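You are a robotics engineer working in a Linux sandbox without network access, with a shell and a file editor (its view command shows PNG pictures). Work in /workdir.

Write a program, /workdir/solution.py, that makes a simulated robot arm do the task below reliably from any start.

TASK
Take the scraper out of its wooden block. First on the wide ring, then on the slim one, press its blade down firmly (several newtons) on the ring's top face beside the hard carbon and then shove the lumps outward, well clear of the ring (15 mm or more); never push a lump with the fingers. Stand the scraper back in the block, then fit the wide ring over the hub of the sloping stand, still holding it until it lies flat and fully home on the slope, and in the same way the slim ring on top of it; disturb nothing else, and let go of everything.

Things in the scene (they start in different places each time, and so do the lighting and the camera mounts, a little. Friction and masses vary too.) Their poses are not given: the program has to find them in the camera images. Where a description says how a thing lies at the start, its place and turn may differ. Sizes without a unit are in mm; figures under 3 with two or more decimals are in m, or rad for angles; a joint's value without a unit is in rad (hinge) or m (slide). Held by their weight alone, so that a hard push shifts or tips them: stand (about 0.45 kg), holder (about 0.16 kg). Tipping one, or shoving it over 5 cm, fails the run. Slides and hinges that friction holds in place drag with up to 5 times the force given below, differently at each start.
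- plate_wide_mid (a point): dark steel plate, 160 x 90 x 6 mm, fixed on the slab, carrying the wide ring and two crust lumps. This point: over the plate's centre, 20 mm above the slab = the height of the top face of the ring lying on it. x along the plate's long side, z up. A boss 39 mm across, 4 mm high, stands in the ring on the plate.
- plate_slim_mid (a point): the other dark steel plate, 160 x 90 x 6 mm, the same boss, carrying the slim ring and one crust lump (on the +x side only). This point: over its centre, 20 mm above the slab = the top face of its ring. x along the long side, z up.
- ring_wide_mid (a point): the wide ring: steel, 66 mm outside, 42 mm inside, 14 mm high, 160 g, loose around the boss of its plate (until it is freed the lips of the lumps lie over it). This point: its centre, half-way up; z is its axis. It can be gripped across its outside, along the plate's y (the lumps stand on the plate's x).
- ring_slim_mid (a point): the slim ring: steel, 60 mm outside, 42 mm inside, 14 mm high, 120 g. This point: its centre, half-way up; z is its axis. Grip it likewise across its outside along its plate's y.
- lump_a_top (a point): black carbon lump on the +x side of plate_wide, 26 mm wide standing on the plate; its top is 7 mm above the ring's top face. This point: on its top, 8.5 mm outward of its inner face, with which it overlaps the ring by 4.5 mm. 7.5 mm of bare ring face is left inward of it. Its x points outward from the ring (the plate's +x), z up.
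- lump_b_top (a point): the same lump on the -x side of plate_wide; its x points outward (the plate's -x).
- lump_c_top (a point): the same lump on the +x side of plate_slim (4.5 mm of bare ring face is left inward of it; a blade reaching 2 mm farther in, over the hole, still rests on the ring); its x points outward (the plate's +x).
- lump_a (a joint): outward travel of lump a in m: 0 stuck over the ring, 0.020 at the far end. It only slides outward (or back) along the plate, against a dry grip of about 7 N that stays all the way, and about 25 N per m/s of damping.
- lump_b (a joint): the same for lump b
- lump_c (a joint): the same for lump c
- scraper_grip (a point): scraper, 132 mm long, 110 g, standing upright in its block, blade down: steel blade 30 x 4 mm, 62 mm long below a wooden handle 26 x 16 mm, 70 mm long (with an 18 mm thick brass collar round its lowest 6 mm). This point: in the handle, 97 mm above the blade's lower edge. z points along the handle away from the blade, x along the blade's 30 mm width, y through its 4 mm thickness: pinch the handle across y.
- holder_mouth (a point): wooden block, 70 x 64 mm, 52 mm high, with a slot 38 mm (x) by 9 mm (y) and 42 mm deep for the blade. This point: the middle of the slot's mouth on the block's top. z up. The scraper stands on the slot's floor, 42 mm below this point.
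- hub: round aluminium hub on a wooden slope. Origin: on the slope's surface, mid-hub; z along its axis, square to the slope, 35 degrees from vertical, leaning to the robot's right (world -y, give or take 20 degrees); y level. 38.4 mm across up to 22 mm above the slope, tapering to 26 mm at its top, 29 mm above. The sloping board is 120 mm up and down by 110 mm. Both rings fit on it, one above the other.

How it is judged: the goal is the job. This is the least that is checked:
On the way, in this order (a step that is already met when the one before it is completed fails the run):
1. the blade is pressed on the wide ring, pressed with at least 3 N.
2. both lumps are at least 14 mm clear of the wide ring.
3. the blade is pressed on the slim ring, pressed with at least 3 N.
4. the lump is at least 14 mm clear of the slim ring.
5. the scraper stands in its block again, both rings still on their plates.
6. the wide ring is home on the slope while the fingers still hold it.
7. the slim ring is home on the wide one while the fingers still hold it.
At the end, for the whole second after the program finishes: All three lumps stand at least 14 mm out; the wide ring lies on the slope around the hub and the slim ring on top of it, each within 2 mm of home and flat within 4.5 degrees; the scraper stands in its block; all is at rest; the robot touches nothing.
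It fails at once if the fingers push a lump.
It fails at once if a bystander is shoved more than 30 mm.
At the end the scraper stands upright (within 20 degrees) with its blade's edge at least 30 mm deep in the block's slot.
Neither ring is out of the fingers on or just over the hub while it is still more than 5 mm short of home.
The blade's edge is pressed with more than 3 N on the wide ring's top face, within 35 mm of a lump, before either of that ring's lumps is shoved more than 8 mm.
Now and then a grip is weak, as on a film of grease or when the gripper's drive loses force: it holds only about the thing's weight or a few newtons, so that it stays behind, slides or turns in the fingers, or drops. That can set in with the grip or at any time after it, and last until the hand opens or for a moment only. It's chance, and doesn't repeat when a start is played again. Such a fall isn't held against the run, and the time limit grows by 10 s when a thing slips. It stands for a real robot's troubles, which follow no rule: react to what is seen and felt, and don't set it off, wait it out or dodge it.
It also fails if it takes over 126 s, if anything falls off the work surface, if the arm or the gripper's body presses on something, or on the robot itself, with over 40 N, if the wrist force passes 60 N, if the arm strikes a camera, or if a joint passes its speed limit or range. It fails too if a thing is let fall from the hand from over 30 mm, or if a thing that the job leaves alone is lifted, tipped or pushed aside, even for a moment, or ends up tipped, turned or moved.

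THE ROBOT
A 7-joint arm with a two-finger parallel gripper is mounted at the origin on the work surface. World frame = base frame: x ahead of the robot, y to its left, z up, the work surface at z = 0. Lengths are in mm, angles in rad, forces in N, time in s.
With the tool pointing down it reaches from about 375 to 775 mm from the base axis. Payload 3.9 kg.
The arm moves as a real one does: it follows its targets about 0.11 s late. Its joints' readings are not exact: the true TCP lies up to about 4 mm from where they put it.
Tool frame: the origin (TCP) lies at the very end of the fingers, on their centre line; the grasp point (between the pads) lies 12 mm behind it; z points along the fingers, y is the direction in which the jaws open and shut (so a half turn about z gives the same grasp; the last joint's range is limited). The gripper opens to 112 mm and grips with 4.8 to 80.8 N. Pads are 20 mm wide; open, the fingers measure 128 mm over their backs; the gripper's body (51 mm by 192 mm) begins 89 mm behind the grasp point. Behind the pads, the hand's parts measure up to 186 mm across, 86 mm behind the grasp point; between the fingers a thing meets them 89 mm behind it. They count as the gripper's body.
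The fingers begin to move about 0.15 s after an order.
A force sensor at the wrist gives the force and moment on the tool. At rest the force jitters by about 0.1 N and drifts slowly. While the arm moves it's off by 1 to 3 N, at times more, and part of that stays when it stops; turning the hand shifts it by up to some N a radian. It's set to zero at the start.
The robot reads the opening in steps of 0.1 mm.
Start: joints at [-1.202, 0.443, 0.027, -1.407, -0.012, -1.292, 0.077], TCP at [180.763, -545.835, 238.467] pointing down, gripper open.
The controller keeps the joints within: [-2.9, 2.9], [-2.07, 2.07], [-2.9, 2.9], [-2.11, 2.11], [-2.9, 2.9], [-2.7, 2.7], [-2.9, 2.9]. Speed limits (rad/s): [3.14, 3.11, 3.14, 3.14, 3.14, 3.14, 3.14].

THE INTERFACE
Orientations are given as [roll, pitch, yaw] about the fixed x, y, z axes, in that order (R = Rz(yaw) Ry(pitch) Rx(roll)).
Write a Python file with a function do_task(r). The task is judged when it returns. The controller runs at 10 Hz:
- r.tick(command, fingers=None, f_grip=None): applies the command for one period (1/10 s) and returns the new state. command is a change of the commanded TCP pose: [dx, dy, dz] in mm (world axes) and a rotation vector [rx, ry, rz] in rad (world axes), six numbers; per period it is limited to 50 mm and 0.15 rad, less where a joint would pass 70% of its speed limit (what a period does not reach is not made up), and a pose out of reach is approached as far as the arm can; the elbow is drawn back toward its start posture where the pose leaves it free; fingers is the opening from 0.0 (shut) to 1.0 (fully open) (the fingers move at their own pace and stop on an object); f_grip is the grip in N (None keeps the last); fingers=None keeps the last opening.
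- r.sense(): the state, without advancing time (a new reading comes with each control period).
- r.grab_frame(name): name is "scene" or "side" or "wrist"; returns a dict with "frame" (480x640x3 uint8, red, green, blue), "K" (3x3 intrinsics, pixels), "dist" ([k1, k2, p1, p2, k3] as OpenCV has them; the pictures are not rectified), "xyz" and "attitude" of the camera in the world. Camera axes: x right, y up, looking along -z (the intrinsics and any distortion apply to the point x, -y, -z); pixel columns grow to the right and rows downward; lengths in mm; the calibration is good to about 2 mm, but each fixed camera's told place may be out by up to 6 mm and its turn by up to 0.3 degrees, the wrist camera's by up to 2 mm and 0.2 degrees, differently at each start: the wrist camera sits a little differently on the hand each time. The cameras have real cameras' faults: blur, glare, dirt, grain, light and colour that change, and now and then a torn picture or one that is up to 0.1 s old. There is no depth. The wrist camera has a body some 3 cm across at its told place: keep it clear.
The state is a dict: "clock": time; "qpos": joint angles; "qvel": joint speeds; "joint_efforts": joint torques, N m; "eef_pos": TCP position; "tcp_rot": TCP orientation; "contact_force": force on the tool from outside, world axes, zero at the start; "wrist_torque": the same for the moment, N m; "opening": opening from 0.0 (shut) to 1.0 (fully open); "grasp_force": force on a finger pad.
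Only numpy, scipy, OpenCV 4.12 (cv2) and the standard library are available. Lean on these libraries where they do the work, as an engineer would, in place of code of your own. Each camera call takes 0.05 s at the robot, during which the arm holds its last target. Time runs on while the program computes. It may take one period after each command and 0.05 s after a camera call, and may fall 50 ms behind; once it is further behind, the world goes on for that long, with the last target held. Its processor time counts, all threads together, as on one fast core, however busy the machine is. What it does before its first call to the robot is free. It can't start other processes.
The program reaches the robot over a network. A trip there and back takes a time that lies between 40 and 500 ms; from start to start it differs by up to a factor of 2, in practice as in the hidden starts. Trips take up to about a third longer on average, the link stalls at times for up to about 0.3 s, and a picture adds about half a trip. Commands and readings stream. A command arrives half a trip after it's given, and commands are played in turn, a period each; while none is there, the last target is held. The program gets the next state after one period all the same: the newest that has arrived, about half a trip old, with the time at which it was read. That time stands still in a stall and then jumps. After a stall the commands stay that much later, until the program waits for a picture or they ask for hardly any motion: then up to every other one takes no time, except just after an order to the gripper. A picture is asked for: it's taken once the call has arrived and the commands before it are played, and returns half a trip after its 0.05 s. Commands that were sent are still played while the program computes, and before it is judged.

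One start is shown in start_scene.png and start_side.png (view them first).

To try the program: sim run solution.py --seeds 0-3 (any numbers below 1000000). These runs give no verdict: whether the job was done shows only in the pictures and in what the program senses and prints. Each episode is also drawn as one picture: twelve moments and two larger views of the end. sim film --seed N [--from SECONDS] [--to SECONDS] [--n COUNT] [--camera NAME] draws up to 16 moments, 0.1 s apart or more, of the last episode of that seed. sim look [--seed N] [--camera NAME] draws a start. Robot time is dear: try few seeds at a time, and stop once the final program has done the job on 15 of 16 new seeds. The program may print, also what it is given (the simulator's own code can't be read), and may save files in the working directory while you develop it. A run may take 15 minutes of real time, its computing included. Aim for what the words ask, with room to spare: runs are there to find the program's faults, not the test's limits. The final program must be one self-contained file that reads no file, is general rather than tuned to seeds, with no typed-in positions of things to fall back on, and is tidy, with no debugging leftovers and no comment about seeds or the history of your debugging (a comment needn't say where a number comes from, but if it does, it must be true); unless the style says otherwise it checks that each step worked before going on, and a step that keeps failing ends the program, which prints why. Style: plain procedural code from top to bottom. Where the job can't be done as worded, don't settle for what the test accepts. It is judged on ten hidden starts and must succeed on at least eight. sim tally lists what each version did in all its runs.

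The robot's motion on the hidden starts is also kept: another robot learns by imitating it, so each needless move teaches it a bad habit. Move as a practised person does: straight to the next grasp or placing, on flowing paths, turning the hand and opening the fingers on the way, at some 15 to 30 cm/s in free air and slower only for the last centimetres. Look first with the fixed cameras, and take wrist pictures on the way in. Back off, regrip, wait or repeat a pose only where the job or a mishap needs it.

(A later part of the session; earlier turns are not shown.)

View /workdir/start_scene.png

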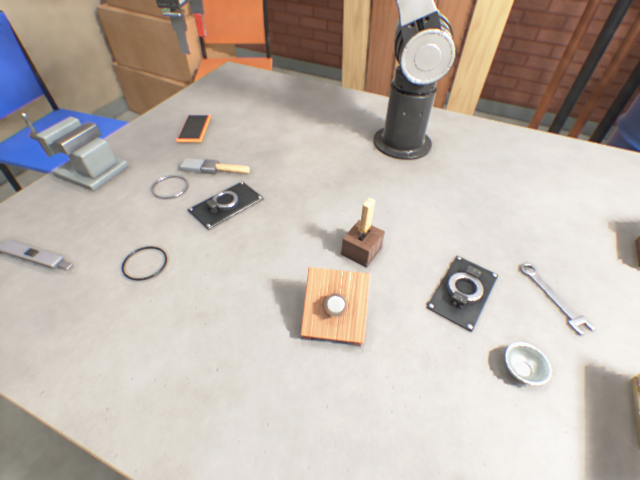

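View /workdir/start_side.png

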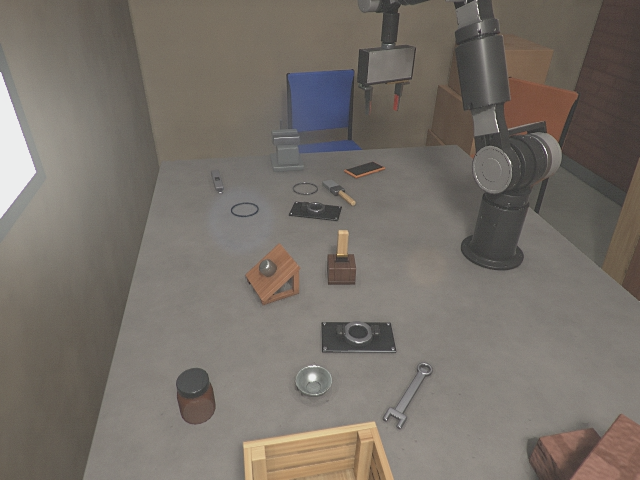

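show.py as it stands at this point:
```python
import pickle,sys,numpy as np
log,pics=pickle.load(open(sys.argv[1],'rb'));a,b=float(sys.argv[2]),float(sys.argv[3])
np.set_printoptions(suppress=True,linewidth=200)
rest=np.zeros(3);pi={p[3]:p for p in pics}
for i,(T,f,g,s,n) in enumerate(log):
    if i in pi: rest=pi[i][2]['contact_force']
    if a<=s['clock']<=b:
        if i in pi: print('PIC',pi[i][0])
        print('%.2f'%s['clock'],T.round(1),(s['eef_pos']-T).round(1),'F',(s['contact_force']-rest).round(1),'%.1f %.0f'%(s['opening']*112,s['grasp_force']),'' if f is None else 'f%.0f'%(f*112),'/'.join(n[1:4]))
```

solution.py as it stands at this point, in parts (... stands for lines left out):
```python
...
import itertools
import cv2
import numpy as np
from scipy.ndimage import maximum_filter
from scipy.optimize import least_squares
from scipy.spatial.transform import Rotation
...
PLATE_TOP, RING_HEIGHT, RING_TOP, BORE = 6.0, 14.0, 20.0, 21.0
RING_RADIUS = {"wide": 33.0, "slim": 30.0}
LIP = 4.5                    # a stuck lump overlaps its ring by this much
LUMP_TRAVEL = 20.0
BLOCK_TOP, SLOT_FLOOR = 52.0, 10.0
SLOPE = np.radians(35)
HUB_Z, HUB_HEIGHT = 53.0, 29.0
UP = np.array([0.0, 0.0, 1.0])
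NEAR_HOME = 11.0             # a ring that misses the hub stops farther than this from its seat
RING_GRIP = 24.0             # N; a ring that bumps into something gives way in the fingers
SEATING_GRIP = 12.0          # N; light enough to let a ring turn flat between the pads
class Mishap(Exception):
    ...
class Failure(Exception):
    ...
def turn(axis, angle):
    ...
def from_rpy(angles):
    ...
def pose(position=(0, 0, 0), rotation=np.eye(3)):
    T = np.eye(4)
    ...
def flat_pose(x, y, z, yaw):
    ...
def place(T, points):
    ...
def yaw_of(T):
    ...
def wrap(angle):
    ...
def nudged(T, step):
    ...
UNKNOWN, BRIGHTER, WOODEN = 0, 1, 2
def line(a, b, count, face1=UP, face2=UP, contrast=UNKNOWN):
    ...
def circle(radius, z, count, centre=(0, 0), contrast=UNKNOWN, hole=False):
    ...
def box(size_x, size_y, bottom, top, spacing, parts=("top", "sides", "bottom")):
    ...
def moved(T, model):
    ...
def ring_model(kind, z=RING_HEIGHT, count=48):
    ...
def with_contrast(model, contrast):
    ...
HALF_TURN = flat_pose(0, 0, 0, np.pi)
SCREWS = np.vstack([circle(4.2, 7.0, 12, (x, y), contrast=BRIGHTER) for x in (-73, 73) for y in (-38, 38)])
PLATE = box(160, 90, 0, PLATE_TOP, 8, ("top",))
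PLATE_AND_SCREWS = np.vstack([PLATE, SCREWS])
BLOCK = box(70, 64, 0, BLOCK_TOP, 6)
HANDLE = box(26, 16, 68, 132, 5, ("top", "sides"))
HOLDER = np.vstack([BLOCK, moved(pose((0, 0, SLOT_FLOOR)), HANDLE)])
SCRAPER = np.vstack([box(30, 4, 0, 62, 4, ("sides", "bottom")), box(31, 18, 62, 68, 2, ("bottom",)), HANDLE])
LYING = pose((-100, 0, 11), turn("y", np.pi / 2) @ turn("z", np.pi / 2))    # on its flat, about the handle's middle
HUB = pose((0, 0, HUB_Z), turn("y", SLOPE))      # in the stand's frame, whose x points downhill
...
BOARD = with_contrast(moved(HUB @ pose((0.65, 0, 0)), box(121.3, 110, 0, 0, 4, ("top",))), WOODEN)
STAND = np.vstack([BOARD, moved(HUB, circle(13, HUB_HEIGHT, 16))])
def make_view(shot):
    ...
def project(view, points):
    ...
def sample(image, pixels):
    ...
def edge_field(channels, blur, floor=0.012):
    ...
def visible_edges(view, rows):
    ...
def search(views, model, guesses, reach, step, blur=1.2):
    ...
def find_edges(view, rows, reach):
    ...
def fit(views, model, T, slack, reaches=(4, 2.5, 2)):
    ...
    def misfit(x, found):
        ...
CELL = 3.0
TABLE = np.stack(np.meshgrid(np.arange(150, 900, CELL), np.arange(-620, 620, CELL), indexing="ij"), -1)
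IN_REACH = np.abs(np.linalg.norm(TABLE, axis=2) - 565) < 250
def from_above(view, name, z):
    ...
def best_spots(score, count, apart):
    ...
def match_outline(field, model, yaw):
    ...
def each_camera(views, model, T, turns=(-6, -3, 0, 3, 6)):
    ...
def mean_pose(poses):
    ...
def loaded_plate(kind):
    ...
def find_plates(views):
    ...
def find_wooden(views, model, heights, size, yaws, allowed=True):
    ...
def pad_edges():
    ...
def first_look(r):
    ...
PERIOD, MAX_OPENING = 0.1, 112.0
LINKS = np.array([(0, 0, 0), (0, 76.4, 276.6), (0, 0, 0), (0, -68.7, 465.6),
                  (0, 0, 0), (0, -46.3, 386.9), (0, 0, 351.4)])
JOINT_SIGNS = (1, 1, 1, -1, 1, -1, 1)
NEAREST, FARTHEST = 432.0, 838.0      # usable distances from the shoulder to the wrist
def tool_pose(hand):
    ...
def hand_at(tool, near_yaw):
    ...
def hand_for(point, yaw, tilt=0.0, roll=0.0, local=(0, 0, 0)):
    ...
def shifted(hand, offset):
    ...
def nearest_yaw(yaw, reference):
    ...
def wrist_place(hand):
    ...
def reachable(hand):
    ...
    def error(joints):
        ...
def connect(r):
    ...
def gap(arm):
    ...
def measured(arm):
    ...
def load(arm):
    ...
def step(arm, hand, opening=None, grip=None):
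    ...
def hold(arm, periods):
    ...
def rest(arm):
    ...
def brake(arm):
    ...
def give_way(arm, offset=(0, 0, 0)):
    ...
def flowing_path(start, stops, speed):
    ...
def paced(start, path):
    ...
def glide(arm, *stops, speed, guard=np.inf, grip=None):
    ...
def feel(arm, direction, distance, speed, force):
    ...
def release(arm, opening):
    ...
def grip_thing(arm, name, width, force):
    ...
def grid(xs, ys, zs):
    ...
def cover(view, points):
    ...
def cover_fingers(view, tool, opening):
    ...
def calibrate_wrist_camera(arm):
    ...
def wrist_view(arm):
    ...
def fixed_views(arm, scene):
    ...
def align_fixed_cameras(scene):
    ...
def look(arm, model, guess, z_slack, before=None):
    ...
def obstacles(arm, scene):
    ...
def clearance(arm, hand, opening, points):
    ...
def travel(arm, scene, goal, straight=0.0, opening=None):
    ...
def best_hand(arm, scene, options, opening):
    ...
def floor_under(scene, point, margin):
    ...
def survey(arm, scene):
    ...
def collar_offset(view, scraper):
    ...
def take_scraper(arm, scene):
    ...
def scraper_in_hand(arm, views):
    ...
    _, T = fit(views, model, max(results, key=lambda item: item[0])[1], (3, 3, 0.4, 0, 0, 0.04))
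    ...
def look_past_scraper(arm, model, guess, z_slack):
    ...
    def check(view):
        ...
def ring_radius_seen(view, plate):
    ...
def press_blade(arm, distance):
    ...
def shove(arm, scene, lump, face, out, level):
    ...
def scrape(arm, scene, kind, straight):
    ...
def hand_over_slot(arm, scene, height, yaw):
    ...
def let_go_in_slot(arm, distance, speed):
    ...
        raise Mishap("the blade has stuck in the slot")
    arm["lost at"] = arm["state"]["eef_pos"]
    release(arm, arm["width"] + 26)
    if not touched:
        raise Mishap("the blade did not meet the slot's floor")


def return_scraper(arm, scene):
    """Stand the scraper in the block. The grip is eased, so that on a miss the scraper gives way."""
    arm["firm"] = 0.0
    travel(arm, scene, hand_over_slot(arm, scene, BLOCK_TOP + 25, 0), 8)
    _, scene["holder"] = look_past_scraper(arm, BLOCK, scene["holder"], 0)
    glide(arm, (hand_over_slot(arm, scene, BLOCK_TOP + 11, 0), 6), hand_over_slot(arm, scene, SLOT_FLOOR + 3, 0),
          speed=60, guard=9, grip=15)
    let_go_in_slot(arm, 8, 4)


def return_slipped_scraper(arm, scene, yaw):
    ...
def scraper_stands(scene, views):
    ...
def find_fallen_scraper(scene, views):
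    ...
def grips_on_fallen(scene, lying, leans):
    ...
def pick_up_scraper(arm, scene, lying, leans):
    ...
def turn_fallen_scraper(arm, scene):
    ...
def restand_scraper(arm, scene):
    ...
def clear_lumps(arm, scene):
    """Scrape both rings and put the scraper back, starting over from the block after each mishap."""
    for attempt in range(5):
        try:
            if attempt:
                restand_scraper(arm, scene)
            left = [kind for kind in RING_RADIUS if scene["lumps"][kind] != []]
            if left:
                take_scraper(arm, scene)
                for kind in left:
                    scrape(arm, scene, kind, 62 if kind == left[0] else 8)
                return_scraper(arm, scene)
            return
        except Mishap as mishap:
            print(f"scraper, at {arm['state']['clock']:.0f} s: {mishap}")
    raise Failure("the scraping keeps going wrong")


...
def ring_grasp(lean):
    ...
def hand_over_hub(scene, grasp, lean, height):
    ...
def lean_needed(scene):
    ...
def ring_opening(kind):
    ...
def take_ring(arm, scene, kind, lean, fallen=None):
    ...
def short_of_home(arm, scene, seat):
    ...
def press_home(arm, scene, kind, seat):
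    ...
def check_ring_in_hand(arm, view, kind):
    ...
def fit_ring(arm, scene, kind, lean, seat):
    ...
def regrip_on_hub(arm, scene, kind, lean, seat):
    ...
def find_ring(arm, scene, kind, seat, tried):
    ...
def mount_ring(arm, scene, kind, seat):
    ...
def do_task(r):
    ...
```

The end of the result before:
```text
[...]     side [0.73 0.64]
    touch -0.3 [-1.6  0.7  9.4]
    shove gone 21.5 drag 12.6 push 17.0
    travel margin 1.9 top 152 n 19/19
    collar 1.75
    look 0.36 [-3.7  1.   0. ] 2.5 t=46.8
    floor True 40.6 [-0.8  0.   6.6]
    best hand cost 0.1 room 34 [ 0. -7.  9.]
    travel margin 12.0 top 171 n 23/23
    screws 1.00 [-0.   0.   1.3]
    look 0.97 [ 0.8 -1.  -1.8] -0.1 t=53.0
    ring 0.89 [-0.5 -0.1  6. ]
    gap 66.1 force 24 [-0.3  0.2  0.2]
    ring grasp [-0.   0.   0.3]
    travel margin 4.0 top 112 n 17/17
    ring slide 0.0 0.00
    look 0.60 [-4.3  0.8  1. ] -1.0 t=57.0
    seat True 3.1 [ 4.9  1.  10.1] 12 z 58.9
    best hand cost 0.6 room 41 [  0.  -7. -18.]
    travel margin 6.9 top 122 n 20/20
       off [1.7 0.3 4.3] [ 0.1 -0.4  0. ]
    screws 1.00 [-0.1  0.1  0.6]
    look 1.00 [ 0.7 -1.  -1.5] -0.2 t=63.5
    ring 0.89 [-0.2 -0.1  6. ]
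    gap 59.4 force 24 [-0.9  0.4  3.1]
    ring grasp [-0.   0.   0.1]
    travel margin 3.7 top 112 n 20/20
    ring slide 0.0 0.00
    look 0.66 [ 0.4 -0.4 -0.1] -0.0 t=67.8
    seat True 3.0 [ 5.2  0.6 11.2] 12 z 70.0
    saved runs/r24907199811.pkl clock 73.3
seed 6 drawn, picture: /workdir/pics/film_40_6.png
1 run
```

```bash
cd /workdir && python show.py runs/r24907199811.pkl 6.3 10.5 | cut -c1-140;  python show.py runs/r24947555527.pkl 6.9 19.5 | cut -c1-140
```

```text
6.34 [463.8  14.9  85. ] [ 0.  -1.3  0.7] F [0.2 0.2 0.3] 46.1 0  hold/grip_thing/take_scraper
6.46 [463.8  14.9  85. ] [-1.3 -1.   0.2] F [ 0.1 -0.1 -0. ] 43.9 0  hold/grip_thing/take_scraper
6.55 [463.8  14.9  85. ] [-2.4 -1.  -0.3] F [-0.4 -0.2 -0.2] 34.4 0  hold/grip_thing/take_scraper
6.66 [463.8  14.9  85. ] [-1.6 -0.7 -0. ] F [-0.1 -0.  -0.1] 21.2 0  hold/grip_thing/take_scraper
6.75 [463.8  14.9  85. ] [-0.9 -0.6  0.2] F [ 0.3  0.2 -1.1] 15.7 80  hold/grip_thing/take_scraper
6.85 [463.8  14.9  85. ] [-0.5 -0.5  0.3] F [ 0.1  0.1 -1.1] 15.7 80  hold/grip_thing/take_scraper
6.94 [463.8  14.9  85.3] [-0.2 -0.4  0.1] F [ 0.2  0.1 -1. ] 15.7 80  travel/scrape/clear_lumps
7.05 [463.8  14.9  88.4] [ 0.  -0.4 -2.9] F [ 0.1  0.2 -1.1] 15.9 19  travel/scrape/clear_lumps
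7.15 [463.8  14.9  90.2] [ 0.2 -0.3 -4.6] F [ 0.   0.1 -0.5] 15.9 7  brake/restand_scraper/clear_lumps
7.24 [463.8  14.9  91. ] [ 0.6 -0.3 -5. ] F [-0.4  0.1 -0.9] 15.9 7  brake/restand_scraper/clear_lumps
7.35 [463.8  14.9  91.3] [ 1.  -0.2 -4.1] F [ 0.   0.1 -0.2] 15.9 7  travel/return_slipped_scraper/restand_scraper
7.46 [463.8  14.9  94.6] [ 0.1 -0.3 -6.4] F [ 0.3 -0.1 -0.5] 15.9 7  travel/return_slipped_scraper/restand_scraper
7.55 [463.8  14.9 105.3] [ -0.4  -0.3 -16.5] F [ 0.1 -0.2 -1.1] 15.7 80  travel/return_slipped_scraper/restand_scraper
7.65 [463.8  14.9 124.9] [ -0.7  -0.4 -35.1] F [ 0.3  0.  -1.6] 15.7 80  travel/return_slipped_scraper/restand_scraper
7.76 [463.8  14.9 149.1] [ -0.8  -0.4 -54.8] F [ 0.7 -0.4 -2. ] 15.7 80  travel/return_slipped_scraper/restand_scraper
7.85 [463.8  14.9 169.4] [ -0.8  -0.4 -65.6] F [ 0.1  0.  -1.7] 15.7 80  travel/return_slipped_scraper/restand_scraper
7.96 [463.8  14.9 181. ] [ -0.6  -0.4 -57.5] F [ 0.5 -0.7 -1.9] 15.7 80  travel/return_slipped_scraper/restand_scraper
8.05 [464.   15.  187.7] [ -0.2  -0.4 -42.9] F [ 0.4 -0.4 -1.6] 15.7 80  travel/return_slipped_scraper/restand_scraper
8.15 [464.2  15.  192.3] [  0.3  -0.4 -26.2] F [-0.1 -0.   0.7] 15.7 80  travel/return_slipped_scraper/restand_scraper
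8.26 [464.2  15.  192.3] [  0.5  -0.4 -11.5] F [ 0.8  0.2 -1.2] 15.7 80  travel/return_slipped_scraper/restand_scraper
8.36 [464.2  15.  192.3] [ 0.1 -0.4 -4.4] F [-0.  -0.2 -0.4] 15.7 80  hold/wrist_view/return_slipped_scraper
8.44 [464.2  15.  192.3] [ 0.1 -0.3 -0.9] F [ 0.1  0.2 -0.5] 15.7 80  hold/wrist_view/return_slipped_scraper
PIC side
9.75 [464.2  15.  192.2] [ 0.2 -0.3  1.4] F [-0.1 -0.1 -0. ] 15.7 80  glide/return_slipped_scraper/restand_scraper
9.85 [464.2  15.  191.1] [ 0.2 -0.3  2.5] F [-0.2 -0.4  0.1] 15.8 25  glide/return_slipped_scraper/restand_scraper
9.94 [464.   15.  187.9] [ 0.4 -0.3  5.7] F [ 0.1  0.1 -0. ] 15.9 25  glide/return_slipped_scraper/restand_scraper
10.04 [463.8  15.  182.7] [ 0.3 -0.4 10.6] F [0.1 0.2 0.2] 15.9 25  glide/return_slipped_scraper/restand_scraper
10.14 [463.6  15.  176.8] [-0.  -0.6 15.4] F [0.2 0.  0.5] 15.9 25  glide/return_slipped_scraper/restand_scraper
10.25 [463.3  15.  170.8] [ 1.9 -0.3 19.2] F [ 0.1 -0.1  0.8] 15.9 25  glide/return_slipped_scraper/restand_scraper
10.34 [463.1  15.  164.9] [ 3.  -0.1 21.1] F [ 0.1 -0.   0.2] 15.9 25  glide/return_slipped_scraper/restand_scraper
10.45 [462.8  15.  158.9] [ 1.9 -0.2 19.8] F [-0.   0.3 -0.1] 15.9 25  glide/return_slipped_scraper/restand_scraper
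6.90 [591.3  98.5  85. ] [-0.4 -0.4  0.5] F [-0.   0.4  0. ] 46.1 0  hold/grip_thing/take_scraper
6.98 [591.3  98.5  85. ] [-1.  -0.5  0.3] F [-0.1  0.5  0.3] 45.1 0  hold/grip_thing/take_scraper
7.09 [591.3  98.5  85. ] [-1.9 -0.8 -0.2] F [-0.1  0.1  0.1] 34.4 0  hold/grip_thing/take_scraper
7.20 [591.3  98.5  85. ] [-1.9 -0.7 -0.4] F [0.1 0.1 0.1] 21.2 0  hold/grip_thing/take_scraper
7.28 [591.3  98.5  85. ] [-1.2 -0.6 -0.1] F [ 0.1  0.1 -0.7] 15.7 80  hold/grip_thing/take_scraper
7.38 [591.3  98.5  85. ] [-0.8 -0.5  0.1] F [ 0.1  0.2 -0.8] 15.7 80  hold/grip_thing/take_scraper
7.49 [591.3  98.5  85.3] [-0.5 -0.5 -0. ] F [ 0.1  0.1 -0.8] 15.8 28  travel/scrape/clear_lumps
7.58 [591.3  98.5  85.5] [-0.2 -0.4 -0. ] F [ 0.1  0.2 -1. ] 15.9 25  brake/restand_scraper/clear_lumps
7.68 [591.3  98.5  85.6] [-0.1 -0.4 -0. ] F [-0.   0.1 -1. ] 15.9 25  brake/restand_scraper/clear_lumps
7.79 [591.3  98.5  85.9] [ 0.1 -0.3 -0.1] F [-0.2  0.2 -0.9] 15.9 25  travel/return_slipped_scraper/restand_scraper
7.89 [591.3  98.5  89.2] [ 0.3 -0.3 -3.1] F [ 0.   0.2 -0.8] 15.9 25  travel/return_slipped_scraper/restand_scraper
8.00 [591.3  98.5  99.9] [  0.5  -0.2 -13.6] F [ 0.1  0.3 -0.9] 15.9 25  travel/return_slipped_scraper/restand_scraper
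8.09 [591.3  98.5 119.4] [  0.7  -0.2 -32.8] F [-0.   0.3 -0.9] 15.9 25  travel/return_slipped_scraper/restand_scraper
8.19 [591.3  98.5 144.1] [  0.6  -0.1 -56.2] F [ 0.7  0.7 -1.2] 15.9 25  travel/return_slipped_scraper/restand_scraper
8.30 [591.3  98.5 165.8] [ -1.4  -0.5 -70.4] F [-0.1 -0.3 -2.2] 15.9 25  travel/return_slipped_scraper/restand_scraper
8.38 [591.3  98.5 179.2] [ -1.2  -0.5 -68.9] F [-0.4 -0.1 -1.9] 15.9 25  travel/return_slipped_scraper/restand_scraper
8.49 [591.2  98.5 185.8] [ -0.2  -0.5 -49.9] F [ 0.6  0.4 -0.4] 15.9 25  travel/return_slipped_scraper/restand_scraper
8.60 [591.   98.6 192. ] [  0.9  -0.5 -31.8] F [-0.  -0.2  0. ] 15.9 25  travel/return_slipped_scraper/restand_scraper
8.69 [591.   98.6 192.1] [  1.2  -0.3 -18. ] F [0.5 0.7 0.3] 15.9 25  travel/return_slipped_scraper/restand_scraper
8.80 [591.   98.6 192.1] [ 0.5 -0.2 -8.7] F [ 0.6  0.2 -0.4] 15.9 25  hold/wrist_view/return_slipped_scraper
8.90 [591.   98.6 192.1] [ 0.2 -0.3 -2.6] F [ 0.1 -0.1 -0.1] 15.9 25  hold/wrist_view/return_slipped_scraper
PIC side
10.20 [591.   98.6 192. ] [ 0.1 -0.3  1.1] F [0.  0.2 0. ] 15.9 25  glide/return_slipped_scraper/restand_scraper
10.32 [591.   98.6 191.1] [ 0.1 -0.3  2.1] F [0.  0.2 0.1] 15.9 25  glide/return_slipped_scraper/restand_scraper
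10.42 [590.9  98.6 188.2] [ 0.2 -0.3  5. ] F [0.1 0.2 0.1] 15.9 25  glide/return_slipped_scraper/restand_scraper
10.52 [590.8  98.7 183.3] [ 0.1 -0.6  9.9] F [0.1 0.  0.1] 15.9 25  glide/return_slipped_scraper/restand_scraper
10.62 [590.7  98.8 177.4] [-0.1 -0.8 15.8] F [ 0.1 -0.   0.3] 15.9 25  glide/return_slipped_scraper/restand_scraper
10.71 [590.6  98.8 171.4] [ 0.6 -0.7 21.9] F [-0.2 -0.1  0.1] 15.9 25  glide/return_slipped_scraper/restand_scraper
10.82 [590.4  98.9 165.4] [ 3.  -0.2 25. ] F [0.9 0.3 1. ] 15.9 25  glide/return_slipped_scraper/restand_scraper
10.93 [590.3  99.  159.4] [ 1.9 -0.3 22.4] F [0.  0.8 0.7] 15.9 25  glide/return_slipped_scraper/restand_scraper
11.02 [590.2  99.1 153.4] [ 1.2 -0.4 21. ] F [0.5 0.7 0.6] 15.9 25  glide/return_slipped_scraper/restand_scraper
11.11 [590.1  99.2 147.5] [ 0.8 -0.5 20.3] F [0.5 0.  0.7] 15.9 25  glide/return_slipped_scraper/restand_scraper
11.22 [590.   99.2 142.6] [ 0.6 -0.5 17.6] F [0.1 0.  0.1] 15.9 25  glide/return_slipped_scraper/restand_scraper
11.32 [589.9  99.3 139.7] [ 0.4 -0.5 15.1] F [0.2 0.2 0.8] 15.9 25  glide/return_slipped_scraper/restand_scraper
11.42 [589.9  99.3 135.6] [ 0.4 -0.5 13.5] F [0.1 0.6 0.4] 15.9 25  glide/return_slipped_scraper/restand_scraper
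11.51 [589.9  99.3 133.7] [ 0.1 -0.4 10.7] F [-0.3  0.1  0.4] 15.9 25  glide/return_slipped_scraper/restand_scraper
11.61 [589.9  99.3 133.7] [ 0.  -0.4  7.1] F [0.2 0.4 0.5] 15.9 25  glide/return_slipped_scraper/restand_scraper
11.72 [589.9  99.3 132.8] [ 0.1 -0.3  4.2] F [ 0.3 -0.   0.4] 15.9 25  feel/return_slipped_scraper/restand_scraper
11.82 [589.9  99.3 131.9] [-0.  -0.4  2.8] F [ 0.3 -0.1 -0.1] 15.9 25  feel/return_slipped_scraper/restand_scraper
11.92 [589.9  99.3 131. ] [ 0.  -0.4  3.2] F [-0.   0.2  0.2] 15.9 25  feel/return_slipped_scraper/restand_scraper
12.02 [589.9  99.3 130.1] [ 0.3 -0.3  3.7] F [-0.1 -0.   0.3] 15.9 25  feel/return_slipped_scraper/restand_scraper
12.12 [589.9  99.3 129.2] [ 0.1 -0.3  3.6] F [-0.2  0.2  0.2] 15.9 25  feel/return_slipped_scraper/restand_scraper
12.22 [589.9  99.3 128.3] [ 0.1 -0.4  3.6] F [0.1 0.2 0.2] 15.9 25  feel/return_slipped_scraper/restand_scraper
12.30 [589.9  99.3 127.4] [ 0.1 -0.3  3.7] F [0.3 0.2 0.8] 15.9 8  feel/return_slipped_scraper/restand_scraper
12.42 [589.9  99.3 126.5] [ 0.1 -0.3  3.6] F [-0.   0.1  0.7] 15.9 7  feel/return_slipped_scraper/restand_scraper
12.53 [589.9  99.3 125.6] [ 0.2 -0.3  3.7] F [0.2 0.  2.1] 15.9 7  feel/return_slipped_scraper/restand_scraper
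12.61 [589.9  99.3 124.7] [ 0.2 -0.4  3.8] F [-0.1  0.1  2.1] 15.9 7  feel/return_slipped_scraper/restand_scraper
12.72 [589.9  99.3 123.8] [ 0.1 -0.4  3.6] F [0.2 0.4 2.1] 15.9 7  feel/return_slipped_scraper/restand_scraper
12.81 [589.9  99.3 122.9] [ 0.1 -0.4  3.7] F [0.  0.2 2.1] 15.9 7  feel/return_slipped_scraper/restand_scraper
12.92 [589.9  99.3 122. ] [ 0.1 -0.4  3.6] F [-0.4  0.4  2.2] 15.9 7  feel/return_slipped_scraper/restand_scraper
13.02 [589.9  99.3 121.1] [ 0.1 -0.4  3.5] F [-0.3  0.5  2. ] 15.9 7  feel/return_slipped_scraper/restand_scraper
13.12 [589.9  99.3 120.2] [ 0.1 -0.4  3.5] F [-0.2  0.4  2.1] 15.9 7  feel/return_slipped_scraper/restand_scraper
13.22 [589.9  99.3 119.3] [ 0.1 -0.4  3.5] F [-0.   0.4  2. ] 15.9 7  feel/return_slipped_scraper/restand_scraper
13.31 [589.9  99.3 118.4] [ 0.1 -0.3  3.6] F [-0.2  0.1  2.1] 15.9 7  feel/return_slipped_scraper/restand_scraper
13.42 [589.9  99.3 117.5] [ 0.1 -0.4  3.5] F [-0.4  0.2  1.9] 15.9 7  feel/return_slipped_scraper/restand_scraper
13.52 [589.9  99.3 116.6] [ 0.1 -0.3  3.6] F [-0.2  0.1  2.3] 15.9 7  feel/return_slipped_scraper/restand_scraper
13.60 [589.9  99.3 115.7] [ 0.1 -0.4  3.7] F [0.1 0.1 2.2] 15.9 7  feel/return_slipped_scraper/restand_scraper
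13.72 [589.9  99.3 114.8] [ 0.1 -0.4  3.6] F [ 0.2 -0.2  2.1] 15.9 7  feel/return_slipped_scraper/restand_scraper
13.82 [589.9  99.3 114.7] [ 0.1 -0.4  2.7] F [0.1 0.2 1.9] 15.9 7  feel/return_slipped_scraper/restand_scraper
13.92 [589.9  99.3 114.7] [ 0.1 -0.3  1.8] F [0.2 0.1 1.9] 15.9 7  feel/return_slipped_scraper/restand_scraper
14.02 [589.9  99.3 114.7] [ 0.  -0.3  0.9] F [0.1 0.3 2. ] 15.9 7  feel/return_slipped_scraper/restand_scraper
14.12 [589.9  99.3 114.7] [ 0.  -0.4  0.6] F [0.2 0.2 2. ] 15.9 7  feel/return_slipped_scraper/restand_scraper
14.21 [589.9  99.3 114.7] [ 0.  -0.3  0.6] F [0.2 0.2 2. ] 15.9 7  feel/return_slipped_scraper/restand_scraper
14.32 [589.9  99.3 114.7] [-0.1 -0.3  0.5] F [0.4 0.3 2. ] 15.9 7  feel/return_slipped_scraper/restand_scraper
14.42 [589.9  99.3 114.7] [-0.1 -0.3  0.5] F [0.5 0.3 2. ] 15.9 7  feel/return_slipped_scraper/restand_scraper
14.53 [589.9  99.3 114.7] [-0.2 -0.4  0.5] F [0.4 0.3 1.8] 15.9 7  feel/return_slipped_scraper/restand_scraper
14.62 [589.9  99.3 114.5] [-0.2 -0.4  0.7] F [0.5 0.4 1.9] 15.9 7  glide/return_slipped_scraper/restand_scraper
14.71 [589.9  99.3 112.6] [-0.3 -0.4  2.5] F [0.4 0.3 2. ] 15.9 7  glide/return_slipped_scraper/restand_scraper
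14.81 [589.9  99.3 108.8] [-0.4 -0.4  6.2] F [0.4 0.4 1.9] 15.9 7  glide/return_slipped_scraper/restand_scraper
14.92 [589.9  99.3 104.8] [-0.5 -0.4 10. ] F [-0.1  0.5  2.4] 15.9 7  glide/return_slipped_scraper/restand_scraper
15.03 [589.9  99.3 100.8] [ 0.5 -0.3 12.9] F [-0.4 -0.4  2.6] 15.9 7  glide/return_slipped_scraper/restand_scraper
15.12 [589.9  99.3  96.7] [ 1.1 -0.4 14.3] F [ 1.  -0.4  2.8] 15.9 7  glide/return_slipped_scraper/restand_scraper
15.21 [589.9  99.3  93.3] [ 0.7 -0.4 13.8] F [-0.2  0.3  2.6] 15.9 7  glide/return_slipped_scraper/restand_scraper
15.32 [589.9  99.3  91.8] [ 0.3 -0.3 10.2] F [0.8 0.4 1.7] 15.9 7  glide/return_slipped_scraper/restand_scraper
15.41 [589.9  99.3  91.7] [ 0.2 -0.3  6.9] F [ 0.1 -0.3  2.2] 15.9 7  glide/return_slipped_scraper/restand_scraper
15.53 [589.9  99.3  91. ] [ 0.1 -0.3  3.5] F [ 0.7 -0.3  2.1] 15.9 7  feel/let_go_in_slot/return_slipped_scraper
15.62 [590.   99.1  92.7] [-0.1 -0.2 -0.1] F [0.2 0.2 2. ] 15.9 7  give_way/let_go_in_slot/return_slipped_scraper
15.72 [590.   98.9  94.4] [-0.   0.  -2.3] F [-0.2 -0.   2.1] 15.9 7  give_way/let_go_in_slot/return_slipped_scraper
15.82 [590.   98.9  94.4] [ 0.   0.  -2.5] F [-0.2  0.1  2. ] 15.9 7 f42 release/let_go_in_slot/return_slipped_scraper
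15.92 [590.   98.9  94.4] [ 0.  -0.  -2.4] F [0.1 0.2 1.5] 15.9 7  hold/release/let_go_in_slot
16.01 [590.   98.9  94.4] [-0.  -0.  -2.4] F [0.4 0.5 1.3] 15.9 7  hold/release/let_go_in_slot
16.12 [590.   98.9  94.4] [-1.  -0.5 -2.4] F [-0.2 -0.1  1.3] 16.9 0  hold/release/let_go_in_slot
16.22 [590.   98.9  94.4] [-1.6 -0.9 -2.4] F [0.1 0.1 1.5] 26.5 0  hold/release/let_go_in_slot
16.31 [590.   98.9  94.8] [-1.8 -1.  -2.7] F [-0.3 -0.1  1.1] 37.4 0 f46 travel/take_scraper/take_scraper
16.42 [590.   98.9  98.2] [-1.1 -1.  -5.5] F [ 0.5 -0.2  1.4] 41.2 0 f46 travel/take_scraper/take_scraper
16.51 [590.   98.9 109. ] [ -0.8  -0.6 -16.1] F [ 0.1 -0.   1.4] 41.6 0 f46 travel/take_scraper/take_scraper
16.62 [590.   98.9 127.7] [ -0.7  -0.3 -33.7] F [0.2 0.5 1.1] 43.1 0 f46 travel/take_scraper/take_scraper
16.71 [590.   98.9 147.2] [ -0.7  -0.3 -50.4] F [0.7 0.1 0.4] 45.5 0 f46 travel/take_scraper/take_scraper
16.82 [590.   98.9 159.8] [ -0.8  -0.4 -53.2] F [-0.5  0.   0.7] 45.9 0 f46 travel/take_scraper/take_scraper
16.90 [590.4  98.9 164.4] [ -0.9  -0.6 -44.1] F [-0.2 -0.9  2. ] 46.1 0 f46 travel/take_scraper/take_scraper
17.02 [591.7  98.5 165. ] [ -1.6  -0.4 -21.9] F [-0.6  0.6  2.5] 46.1 0 f46 travel/take_scraper/take_scraper
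17.12 [591.8  98.5 165. ] [-1.1 -0.5 -6.8] F [-0.4 -0.1  2.8] 46.1 0 f46 travel/take_scraper/take_scraper
17.22 [591.8  98.5 165. ] [-0.8 -0.6 -0.1] F [0.  0.1 2. ] 46.1 0  hold/wrist_view/look
17.32 [591.8  98.5 165. ] [-0.5 -0.5  2. ] F [-0.6  0.2  1.2] 46.1 0  hold/wrist_view/look
PIC wrist
17.82 [591.8  98.5 164.8] [-0.1  0.6  0.9] F [-0.2  0.  -0.2] 46.1 0  glide/take_scraper/take_scraper
17.89 [591.6  98.5 162.9] [-0.   0.6  2.8] F [-0.2  0.2 -0.1] 46.1 0  glide/take_scraper/take_scraper
18.01 [591.3  98.6 156.7] [0.4 0.2 8.9] F [-0.1 -0.1 -0. ] 46.1 0  glide/take_scraper/take_scraper
18.11 [590.7  98.7 145.4] [ 1.1  0.  20. ] F [ 0.3 -0.1  0.1] 46.1 0  glide/take_scraper/take_scraper
18.22 [589.9  98.8 130.5] [ 2.1  0.  33.7] F [ 0.1 -0.1  0.1] 46.1 0  glide/take_scraper/take_scraper
18.31 [589.1  98.9 114.8] [ 3.4  0.1 46.6] F [-0.3 -0.5  1.2] 46.1 0  glide/take_scraper/take_scraper
18.41 [588.3  99.  100.7] [ 4.   0.2 51.1] F [ 0.  -1.   0.1] 46.1 0  glide/take_scraper/take_scraper
18.52 [587.8  99.1  90.9] [ 3.3  0.1 43.8] F [0.1 0.3 0.3] 46.1 0  glide/take_scraper/take_scraper
18.61 [587.5  99.1  86.2] [ 2.6 -0.3 33.7] F [-0.5  0.1 -0.7] 46.1 0  glide/take_scraper/take_scraper
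18.72 [587.5  99.1  85.1] [ 1.6 -0.6 19.4] F [-0.   0.  -0.3] 46.1 0  glide/take_scraper/take_scraper
18.82 [587.5  99.1  85. ] [ 0.8 -1.   8.7] F [-0.2  0.2 -0.5] 46.1 0  glide/take_scraper/take_scraper
18.92 [587.5  99.1  85. ] [ 0.3 -1.   2.9] F [ 0.2 -0.6 -1. ] 46.1 0 f0 grip_thing/take_scraper/take_scraper
19.01 [587.5  99.1  85. ] [ 0.3 -0.9  1.3] F [-0.2 -0.1 -0.3] 46.1 0  hold/grip_thing/take_scraper
19.12 [587.5  99.1  85. ] [ 0.5 -0.8  1.1] F [-0.   0.1 -0. ] 46.1 0  hold/grip_thing/take_scraper
19.22 [587.5  99.1  85. ] [ 0.5 -0.8  1.2] F [-0.  -0.1 -0.1] 44.6 0  hold/grip_thing/take_scraper
19.31 [587.5  99.1  85. ] [ 0.4 -0.8  1.2] F [-0.1 -0.2 -0.2] 35.5 0  hold/grip_thing/take_scraper
19.41 [587.5  99.1  85. ] [ 0.3 -0.5  1.1] F [ 0.  -0.1  0.1] 23.3 0  hold/grip_thing/take_scraper
19.50 [587.5  99.1  85. ] [ 0.3 -0.5  1.1] F [-0.2  0.1  5.4] 15.7 80  hold/grip_thing/take_scraper
```

```bash
cd /workdir && cat > t17.py <<'E'
exec(open('rep.py').read())
ims=[]
for path in sys.argv[1:]:
    log,pics,scene,arm,V=load_run(path);print(path,fmt(scene['holder']))
    for v in V:
        if 'take_scraper' in v['who'] or 'return_scraper' in v['who']:
            m=HOLDER if 'take_scraper' in v['who'] else BLOCK
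            if m is BLOCK: cover(v, place(v['tool']@pose((0,0,75),turn('x',np.pi)), grid((-18, 18), (-10, 10), (58, 132))))
            g=[scene['holder'] @ flat_pose(0, 0, 0, a) for a in np.radians(np.arange(-8, 8.1, 2))]
            s,T=search([v],m,g,18,1.5);met,T2=fit([v],m,T,(10,10,0,0,0,.1))
            print('  %.1f'%v['t'],'%.2f %.2f'%(s,met),fmt(T),fmt(T2))
            ims.append(draw(v,[(m,T2)],2.5,(200,150,200,220)))
mont(ims,3)
E
python t17.py runs/r24947555527.pkl runs/r24907199811.pkl runs/r24706691303.pkl
```

View /workdir/m.png

```text
runs/r24947555527.pkl (596.0 101.0 0.0 -1.5)
  5.5 0.57 0.58 (591.4 98.1 0.0 -1.5) (591.8 98.5 0.0 -2.3)
  17.7 0.47 0.47 (585.4 98.3 0.0 -1.5) (584.7 99.2 0.0 -2.0)
  46.0 0.44 0.81 (586.9 98.2 0.0 -1.5) (586.6 99.1 0.0 -1.9)
runs/r24907199811.pkl (468.7 17.6 0.0 17.0)
  5.0 0.35 0.42 (464.8 14.8 0.0 17.0) (464.8 15.2 0.0 16.9)
  18.8 0.30 0.38 (464.7 15.0 0.0 15.0) (464.0 14.5 0.0 14.6)
  46.8 0.28 0.33 (467.3 17.2 0.0 17.0) (466.9 16.9 0.0 17.7)
runs/r24706691303.pkl (560.6 -92.8 0.0 -38.5)
  5.0 0.60 0.60 (551.0 -92.8 0.0 -38.5) (551.0 -92.7 0.0 -38.4)
  32.8 0.39 0.44 (551.0 -93.2 0.0 -36.5) (552.0 -93.9 0.0 -38.0)
  60.3 0.69 0.84 (551.0 -92.8 0.0 -38.5) (551.3 -92.6 0.0 -38.5)
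```

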